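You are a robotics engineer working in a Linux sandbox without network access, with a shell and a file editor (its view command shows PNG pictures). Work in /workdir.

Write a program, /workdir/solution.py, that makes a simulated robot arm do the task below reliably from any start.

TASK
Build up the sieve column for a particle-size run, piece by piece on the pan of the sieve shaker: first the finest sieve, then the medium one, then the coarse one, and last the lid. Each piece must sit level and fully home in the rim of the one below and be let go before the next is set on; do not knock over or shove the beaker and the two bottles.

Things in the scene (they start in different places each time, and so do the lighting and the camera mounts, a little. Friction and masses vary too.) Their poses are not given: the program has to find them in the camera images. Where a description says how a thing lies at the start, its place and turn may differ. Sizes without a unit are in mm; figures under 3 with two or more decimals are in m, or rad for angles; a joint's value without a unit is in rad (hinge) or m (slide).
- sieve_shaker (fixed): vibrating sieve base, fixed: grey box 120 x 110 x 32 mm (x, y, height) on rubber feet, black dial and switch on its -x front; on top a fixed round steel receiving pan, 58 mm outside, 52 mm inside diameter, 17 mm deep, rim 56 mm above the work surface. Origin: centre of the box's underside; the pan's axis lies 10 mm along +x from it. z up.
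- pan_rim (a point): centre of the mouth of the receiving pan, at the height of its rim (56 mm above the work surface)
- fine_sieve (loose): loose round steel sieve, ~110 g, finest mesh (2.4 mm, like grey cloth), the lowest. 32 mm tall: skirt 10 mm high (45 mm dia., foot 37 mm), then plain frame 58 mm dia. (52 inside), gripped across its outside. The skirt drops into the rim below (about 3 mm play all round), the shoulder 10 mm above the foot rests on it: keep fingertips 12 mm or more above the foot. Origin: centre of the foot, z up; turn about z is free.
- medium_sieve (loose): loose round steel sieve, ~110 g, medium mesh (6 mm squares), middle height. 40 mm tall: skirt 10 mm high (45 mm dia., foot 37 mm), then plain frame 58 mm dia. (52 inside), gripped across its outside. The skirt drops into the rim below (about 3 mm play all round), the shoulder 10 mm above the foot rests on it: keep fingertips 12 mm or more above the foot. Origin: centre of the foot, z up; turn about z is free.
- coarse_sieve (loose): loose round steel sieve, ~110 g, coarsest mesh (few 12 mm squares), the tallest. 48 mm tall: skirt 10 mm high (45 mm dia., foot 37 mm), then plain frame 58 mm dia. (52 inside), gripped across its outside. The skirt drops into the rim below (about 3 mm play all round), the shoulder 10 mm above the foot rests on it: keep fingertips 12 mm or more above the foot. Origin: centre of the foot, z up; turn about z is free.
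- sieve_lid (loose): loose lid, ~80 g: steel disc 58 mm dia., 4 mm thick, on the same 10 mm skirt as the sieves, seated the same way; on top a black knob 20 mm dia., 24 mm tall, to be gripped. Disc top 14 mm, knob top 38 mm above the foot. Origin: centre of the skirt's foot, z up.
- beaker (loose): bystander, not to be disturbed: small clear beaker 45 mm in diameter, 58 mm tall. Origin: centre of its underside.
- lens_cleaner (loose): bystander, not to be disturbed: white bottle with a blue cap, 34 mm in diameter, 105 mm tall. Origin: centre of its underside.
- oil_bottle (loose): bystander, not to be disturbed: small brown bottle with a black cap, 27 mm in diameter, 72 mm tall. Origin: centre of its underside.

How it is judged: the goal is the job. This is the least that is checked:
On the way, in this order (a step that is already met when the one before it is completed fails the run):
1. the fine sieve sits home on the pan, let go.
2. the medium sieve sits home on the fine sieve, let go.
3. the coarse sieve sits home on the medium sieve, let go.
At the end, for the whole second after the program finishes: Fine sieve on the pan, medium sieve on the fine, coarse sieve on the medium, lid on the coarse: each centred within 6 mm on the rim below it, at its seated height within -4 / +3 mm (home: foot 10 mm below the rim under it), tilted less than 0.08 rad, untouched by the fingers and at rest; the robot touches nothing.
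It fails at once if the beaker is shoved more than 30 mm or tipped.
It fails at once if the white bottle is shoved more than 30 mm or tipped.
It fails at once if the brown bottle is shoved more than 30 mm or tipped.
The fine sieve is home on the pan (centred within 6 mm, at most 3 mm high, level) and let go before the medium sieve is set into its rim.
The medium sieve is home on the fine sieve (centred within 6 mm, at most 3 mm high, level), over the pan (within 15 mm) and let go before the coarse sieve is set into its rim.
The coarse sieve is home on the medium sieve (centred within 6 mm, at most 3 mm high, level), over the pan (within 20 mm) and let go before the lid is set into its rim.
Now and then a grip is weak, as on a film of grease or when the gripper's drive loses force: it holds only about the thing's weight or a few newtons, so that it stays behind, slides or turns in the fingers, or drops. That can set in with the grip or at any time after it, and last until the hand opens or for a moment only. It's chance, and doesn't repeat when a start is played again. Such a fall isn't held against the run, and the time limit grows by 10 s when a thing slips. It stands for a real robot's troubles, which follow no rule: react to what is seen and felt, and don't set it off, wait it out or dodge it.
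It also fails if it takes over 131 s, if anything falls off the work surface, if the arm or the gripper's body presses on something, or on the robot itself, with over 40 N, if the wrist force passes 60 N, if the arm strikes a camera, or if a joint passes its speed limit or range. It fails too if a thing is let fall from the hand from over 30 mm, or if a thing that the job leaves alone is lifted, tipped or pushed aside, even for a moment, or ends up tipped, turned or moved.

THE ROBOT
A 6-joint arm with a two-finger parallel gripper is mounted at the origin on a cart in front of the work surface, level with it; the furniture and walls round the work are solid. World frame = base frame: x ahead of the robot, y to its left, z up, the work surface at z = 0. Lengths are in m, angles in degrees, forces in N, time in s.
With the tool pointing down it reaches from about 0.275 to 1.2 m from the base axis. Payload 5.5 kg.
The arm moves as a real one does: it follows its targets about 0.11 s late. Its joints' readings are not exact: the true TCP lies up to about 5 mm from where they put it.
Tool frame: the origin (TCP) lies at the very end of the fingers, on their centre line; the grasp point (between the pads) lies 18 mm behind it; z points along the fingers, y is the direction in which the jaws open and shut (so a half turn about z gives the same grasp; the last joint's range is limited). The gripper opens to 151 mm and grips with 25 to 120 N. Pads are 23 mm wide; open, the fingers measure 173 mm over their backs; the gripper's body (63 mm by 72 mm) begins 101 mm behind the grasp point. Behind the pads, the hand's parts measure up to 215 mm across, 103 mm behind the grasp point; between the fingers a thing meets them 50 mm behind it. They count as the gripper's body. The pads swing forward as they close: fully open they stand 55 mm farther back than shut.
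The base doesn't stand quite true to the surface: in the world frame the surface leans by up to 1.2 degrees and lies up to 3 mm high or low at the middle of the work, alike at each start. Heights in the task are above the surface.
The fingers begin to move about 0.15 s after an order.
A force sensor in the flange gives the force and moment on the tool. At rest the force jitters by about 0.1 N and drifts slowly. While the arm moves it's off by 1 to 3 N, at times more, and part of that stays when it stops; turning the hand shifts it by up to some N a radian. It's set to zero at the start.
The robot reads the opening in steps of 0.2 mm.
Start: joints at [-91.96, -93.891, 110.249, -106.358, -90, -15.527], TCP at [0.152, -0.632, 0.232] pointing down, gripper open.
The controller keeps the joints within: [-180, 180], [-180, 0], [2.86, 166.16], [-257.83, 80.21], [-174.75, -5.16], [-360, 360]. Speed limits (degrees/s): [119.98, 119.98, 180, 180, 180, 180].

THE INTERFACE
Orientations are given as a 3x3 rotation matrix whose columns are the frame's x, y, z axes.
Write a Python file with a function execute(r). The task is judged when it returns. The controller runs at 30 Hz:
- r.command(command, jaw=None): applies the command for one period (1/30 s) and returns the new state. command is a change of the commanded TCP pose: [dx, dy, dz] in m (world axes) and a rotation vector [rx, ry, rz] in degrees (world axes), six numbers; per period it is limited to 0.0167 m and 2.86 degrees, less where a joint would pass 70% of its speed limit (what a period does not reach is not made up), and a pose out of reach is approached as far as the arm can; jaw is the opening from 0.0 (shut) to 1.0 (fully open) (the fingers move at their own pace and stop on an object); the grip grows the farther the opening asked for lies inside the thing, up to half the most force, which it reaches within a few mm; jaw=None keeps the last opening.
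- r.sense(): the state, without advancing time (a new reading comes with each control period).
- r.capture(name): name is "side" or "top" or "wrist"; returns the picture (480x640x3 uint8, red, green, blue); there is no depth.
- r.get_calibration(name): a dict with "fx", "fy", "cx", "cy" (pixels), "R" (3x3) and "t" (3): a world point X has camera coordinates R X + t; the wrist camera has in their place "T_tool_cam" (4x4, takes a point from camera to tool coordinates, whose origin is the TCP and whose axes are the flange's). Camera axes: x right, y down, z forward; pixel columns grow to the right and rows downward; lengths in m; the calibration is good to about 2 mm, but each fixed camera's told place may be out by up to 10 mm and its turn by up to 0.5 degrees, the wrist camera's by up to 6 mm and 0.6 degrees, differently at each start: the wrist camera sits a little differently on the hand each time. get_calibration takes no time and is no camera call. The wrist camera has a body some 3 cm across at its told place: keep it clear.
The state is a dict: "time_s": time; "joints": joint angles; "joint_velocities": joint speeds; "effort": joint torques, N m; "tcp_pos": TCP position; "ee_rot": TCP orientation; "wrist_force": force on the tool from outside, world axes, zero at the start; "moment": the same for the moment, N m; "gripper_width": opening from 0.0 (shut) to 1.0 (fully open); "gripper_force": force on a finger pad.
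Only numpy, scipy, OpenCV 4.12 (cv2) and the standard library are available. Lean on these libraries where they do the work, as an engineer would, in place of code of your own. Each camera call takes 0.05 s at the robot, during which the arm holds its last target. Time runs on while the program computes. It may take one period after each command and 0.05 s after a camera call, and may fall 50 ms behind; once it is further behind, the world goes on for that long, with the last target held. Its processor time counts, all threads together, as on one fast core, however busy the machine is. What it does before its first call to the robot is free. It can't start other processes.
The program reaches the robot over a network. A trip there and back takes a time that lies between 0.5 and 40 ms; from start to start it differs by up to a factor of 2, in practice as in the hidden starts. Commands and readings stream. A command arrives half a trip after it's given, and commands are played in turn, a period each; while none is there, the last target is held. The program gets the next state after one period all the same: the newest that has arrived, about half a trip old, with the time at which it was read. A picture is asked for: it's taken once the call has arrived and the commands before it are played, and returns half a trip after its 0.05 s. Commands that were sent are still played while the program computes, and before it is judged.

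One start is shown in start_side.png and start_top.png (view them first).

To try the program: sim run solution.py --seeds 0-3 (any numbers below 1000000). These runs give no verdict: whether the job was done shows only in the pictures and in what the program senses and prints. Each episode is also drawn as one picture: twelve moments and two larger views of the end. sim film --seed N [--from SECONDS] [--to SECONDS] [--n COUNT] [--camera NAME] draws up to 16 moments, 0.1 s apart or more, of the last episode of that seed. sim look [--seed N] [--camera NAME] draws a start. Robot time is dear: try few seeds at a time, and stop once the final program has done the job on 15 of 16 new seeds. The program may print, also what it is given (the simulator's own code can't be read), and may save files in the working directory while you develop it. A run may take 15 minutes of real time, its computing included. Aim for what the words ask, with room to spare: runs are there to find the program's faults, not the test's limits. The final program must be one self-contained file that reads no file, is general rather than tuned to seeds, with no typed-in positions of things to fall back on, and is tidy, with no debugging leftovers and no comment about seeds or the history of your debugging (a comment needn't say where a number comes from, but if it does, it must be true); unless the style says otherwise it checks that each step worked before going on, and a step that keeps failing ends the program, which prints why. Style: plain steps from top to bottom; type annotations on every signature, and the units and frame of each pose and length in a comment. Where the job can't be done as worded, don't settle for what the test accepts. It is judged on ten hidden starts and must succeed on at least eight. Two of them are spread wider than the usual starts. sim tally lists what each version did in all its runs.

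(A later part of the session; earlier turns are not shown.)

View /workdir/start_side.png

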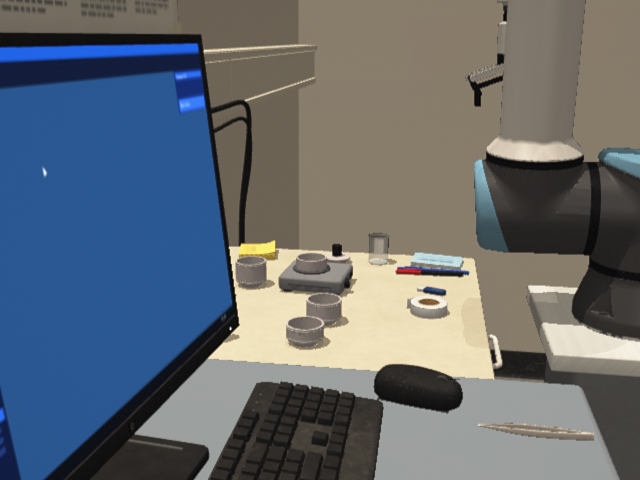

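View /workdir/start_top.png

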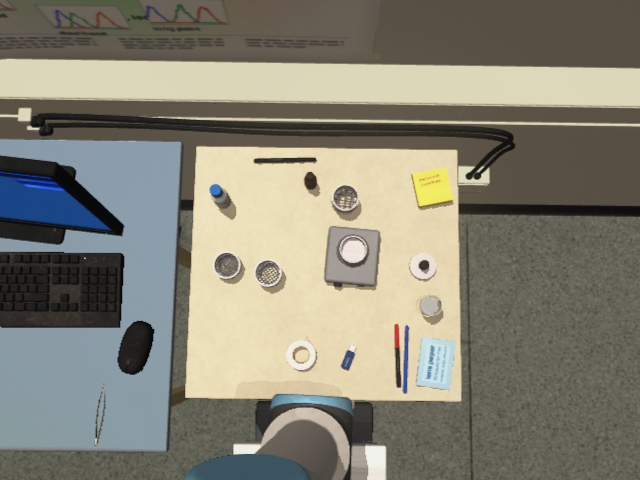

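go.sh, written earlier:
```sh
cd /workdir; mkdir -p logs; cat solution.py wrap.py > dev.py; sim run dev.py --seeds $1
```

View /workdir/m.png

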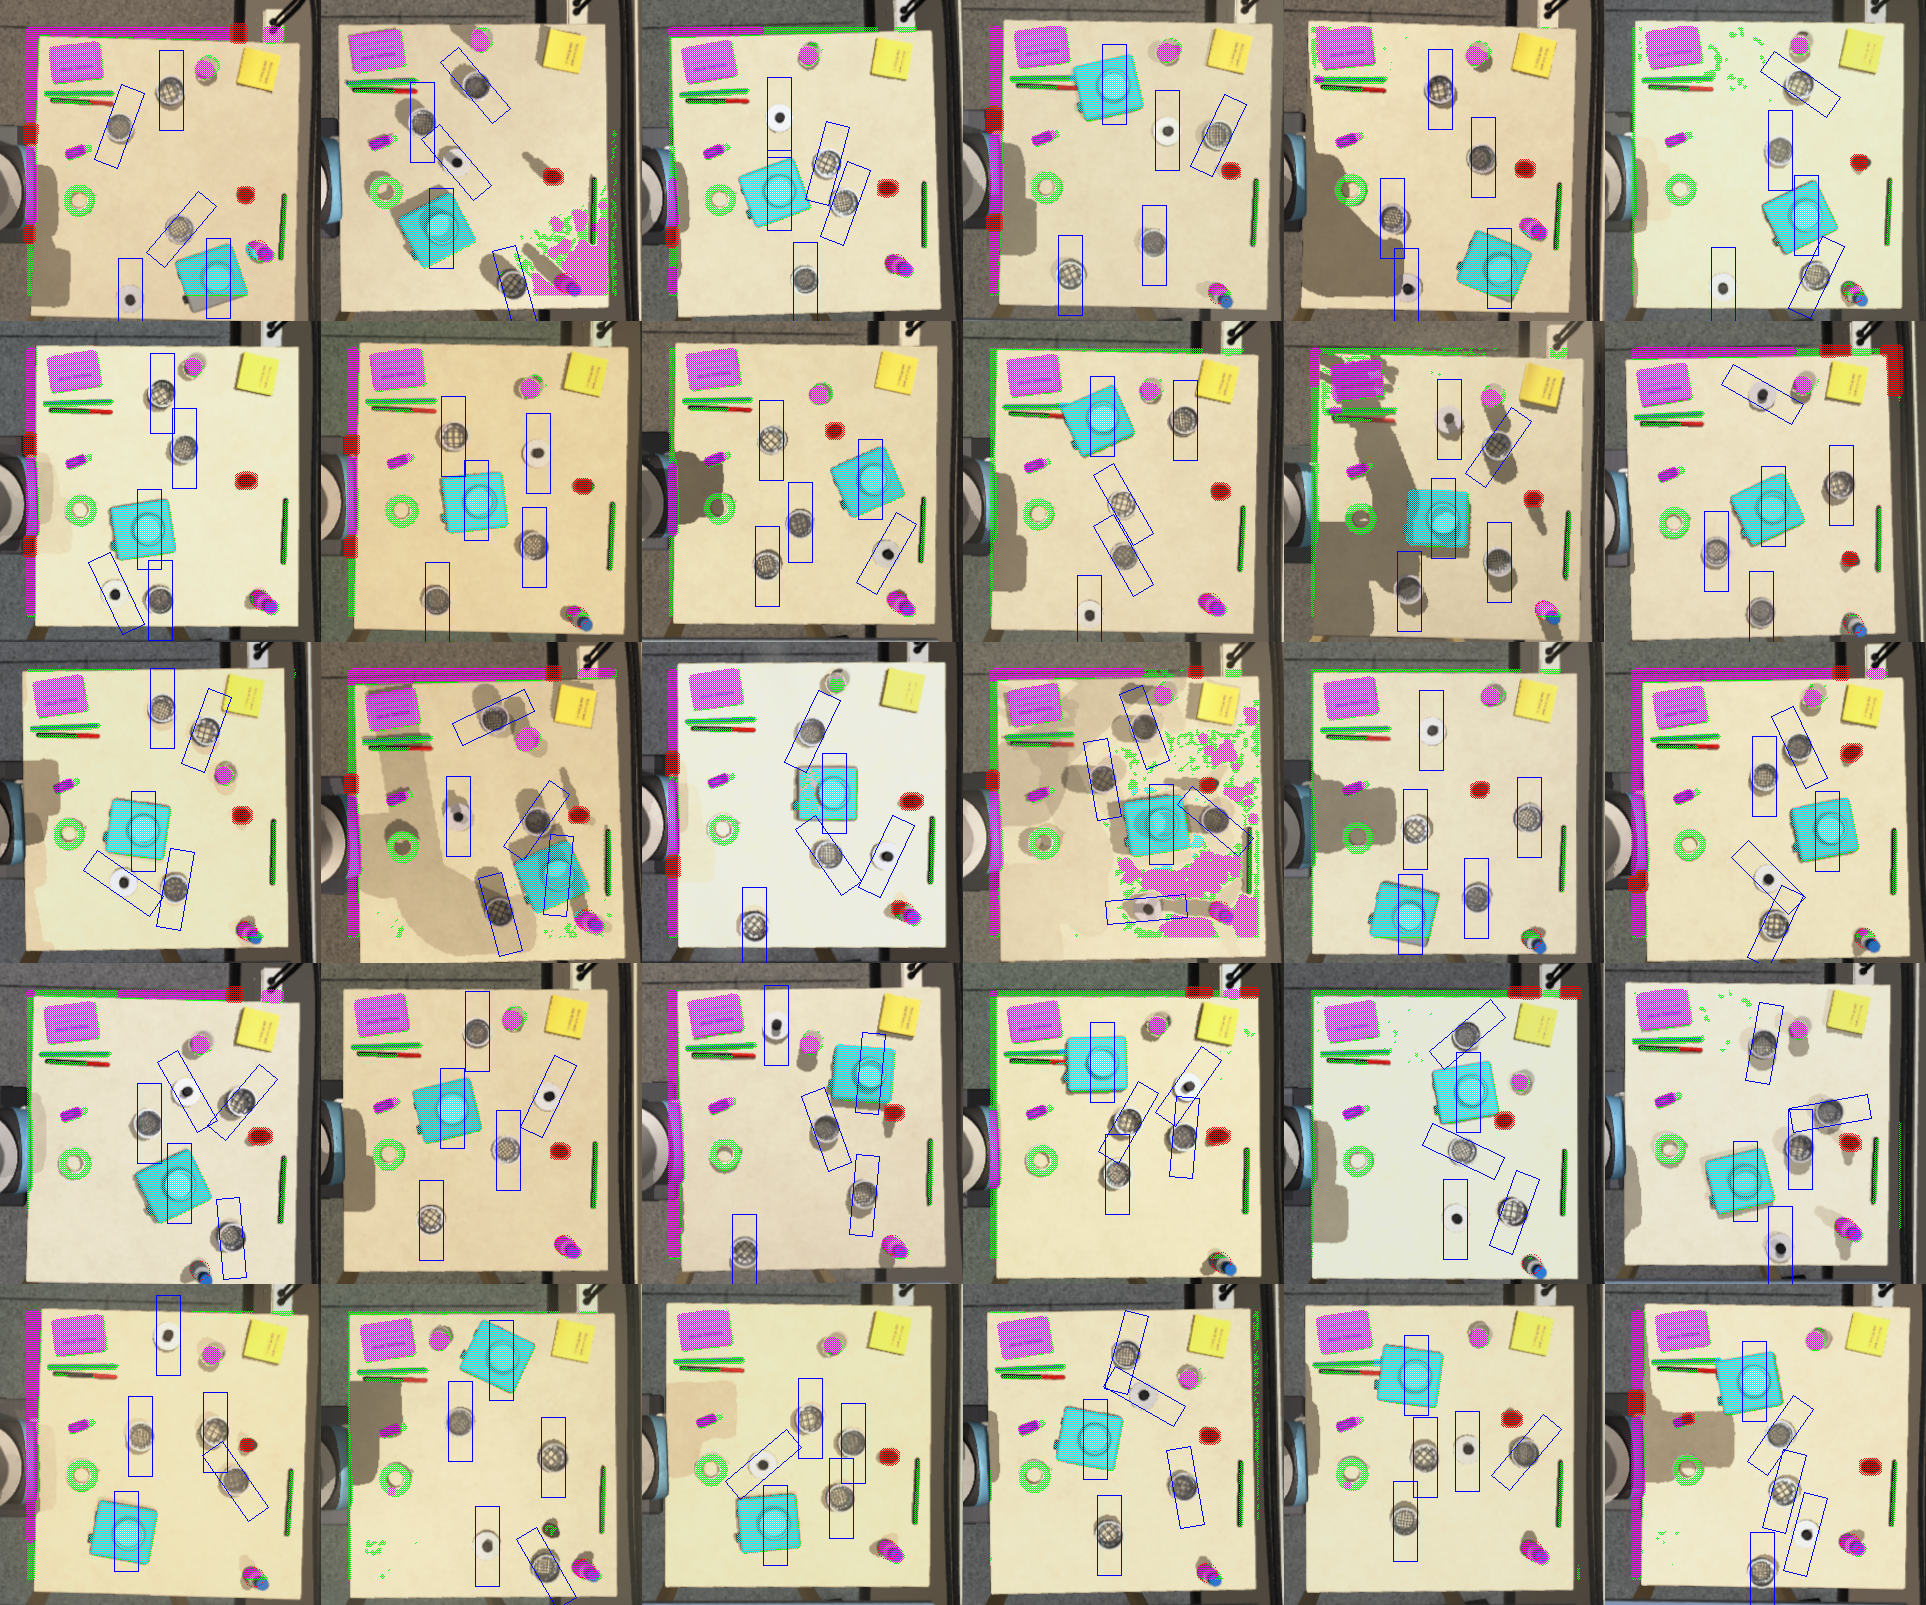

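```bash
cd /workdir; time bash go.sh 0-1
```

```text
seed 0: ran (8.78 s, 0.12 s of it while the program computed)
  peaks (forces smoothed over 0.04 s; joint_speed as a share of its limit): {'wrist_N': 2.18, 'joint_speed': 0.52}
  printed:
    log 33704
    Stopped: the wrist camera does not see the fingertips
seed 1: ran (93.97 s, 2.62 s of it while the program computed)
  peaks (forces smoothed over 0.04 s; joint_speed as a share of its limit): {'wrist_N': 17.74, 'joint_speed': 0.52}
  printed:
    log 56470
    mount [1.7 5.3 1.5]
    survey [436.5 129.2  63.6] [  2.9 -13.3   7.6] 22.3 0.74
    survey [555.2 -24.6   6.2] [ 11.6 -16.9  -7.8] 1.9 0.77
    survey [525.8 215.1  40.6] [ 8.6 -8.9  0.6] 19.3 0.78
    survey [681.8  76.1  45.5] [ 11.7 -17.    5.5] 0.6 0.78
    survey [ 528.7 -181.1   51.2] [  1.6 -16.1  11.2] 23.6 0.81
    [[0.5, 0.5, 2.9000000953674316], [0.10000000149011612, 2.200000047683716, 3.5999999046325684], [0.10000000149011612, 3.0, 1.2000000476837158]]
    10.2 inspect pan [442.  127.4  55.4] 0.4 0.77
    yaw 180.0
    12.1 inspect fine sieve [530.5 212.9  31.9] 1.2 0.78
    14.8 hand [  1.7   0.3 -17.8] [  0.    0.  -17.6] 3.7 0.66 54.2 63.8
    15.4 hand [  1.6   0.3 -17.8] [  1.7   0.3 -17.8] 3.7 0.64 54.2 63.2
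    fine sieve: it is not between the fingers
    yaw 180.0
    18.2 inspect fine sieve [539.3 201.9  31.5] 0.2 0.78
    20.9 hand [  1.8   0.3 -17.9] [  0.    0.  -17.6] 3.8 0.67 54.2 63.9
    21.4 hand [  0.7  -0.1 -13.1] [  1.8   0.3 -17.9] 0.4 0.62 53.8 65.7
    fine sieve: it slid in the fingers as it was lifted
    yaw 180.0
    24.2 inspect fine sieve [539.5 198.7  31.4] 0.7 0.82
    26.8 hand [  1.7   0.3 -17.9] [  0.    0.  -17.6] 3.9 0.65 54.2 64.0
    27.4 hand [  1.7   0.3 -17.9] [  1.7   0.3 -17.9] 3.9 0.66 54.2 63.2
    29.1 hand [  1.8   0.2 -18. ] [  1.7   0.3 -17.9] 3.8 0.67 54.2 63.2
    31.8 contact [-0.5  0.2  3.1] 1.2
    34.4 inspect fine sieve [443.3 126.8  78.6] 0.3 0.71
    seat error [ 1.3 -0.7  1.2]
    fine sieve: home
    yaw 180.0
    37.0 inspect medium sieve [ 535.3 -185.    35.9] 4.0 0.78
    39.7 hand [  1.    0.4 -26.4] [  0.    0.  -25.6] 2.9 0.65 56.0 63.1
    40.2 hand [  0.9   0.3 -26.2] [  1.    0.4 -26.4] 2.9 0.67 56.0 63.4
    43.2 hand [  0.9   0.3 -26.3] [  0.9   0.3 -26.2] 2.8 0.64 56.0 63.4
    46.1 contact [-0.6  0.4  3.2] 0.7
    48.9 inspect medium sieve [444.9 125.9 108.1] 0.4 0.67
    seat error [ 1.6 -0.9 -0.4]
    medium sieve: home
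    yaw 215.0
    51.3 inspect coarse sieve [681.7  76.3  45.6] 0.4 0.77
    54.0 hand [ -0.1  -0.1 -33.3] [ -0.    0.  -33.6] 0.5 0.72 56.4 63.0
    54.6 hand [ -0.1  -0.1 -33.3] [ -0.1  -0.1 -33.3] 0.6 0.7 56.4 63.4
    57.3 hand [  1.1   0.2 -33.7] [ -0.1  -0.1 -33.3] 3.8 0.67 56.4 63.4
    60.2 contact [-0.7 -0.   3.1] 0.5
    63.0 inspect coarse sieve [446.4 125.2 146.3] 1.0 0.64
    seat error [ 1.5 -0.7  0.2]
    coarse sieve: home
    yaw 180.0
    65.6 inspect lid [553.9 -24.    9.5] 1.5 0.78
    lid: it is not between the fingers
    yaw 180.0
    71.4 inspect lid [554.3 -25.1   9.1] 1.4 0.76
    lid: it is not between the fingers
    yaw 180.0
    77.3 inspect lid [554.5 -26.2   9.2] 1.5 0.78
    lid: it is not between the fingers
    yaw 180.0
    83.2 inspect lid [554.8 -27.3   9.2] 1.5 0.75
    lid: it is not between the fingers
    yaw 180.0
    89.1 inspect lid [555.2 -28.5   9. ] 1.6 0.78
    lid: it is not between the fingers
    Stopped: the lid was not seated in 5 attempts
seed 0 drawn, picture: /workdir/pics/film_5_0.png
seed 1 drawn, picture: /workdir/pics/film_5_1.png
2 run

real	2m35.549s
user	0m0.033s
sys	0m0.012s
```

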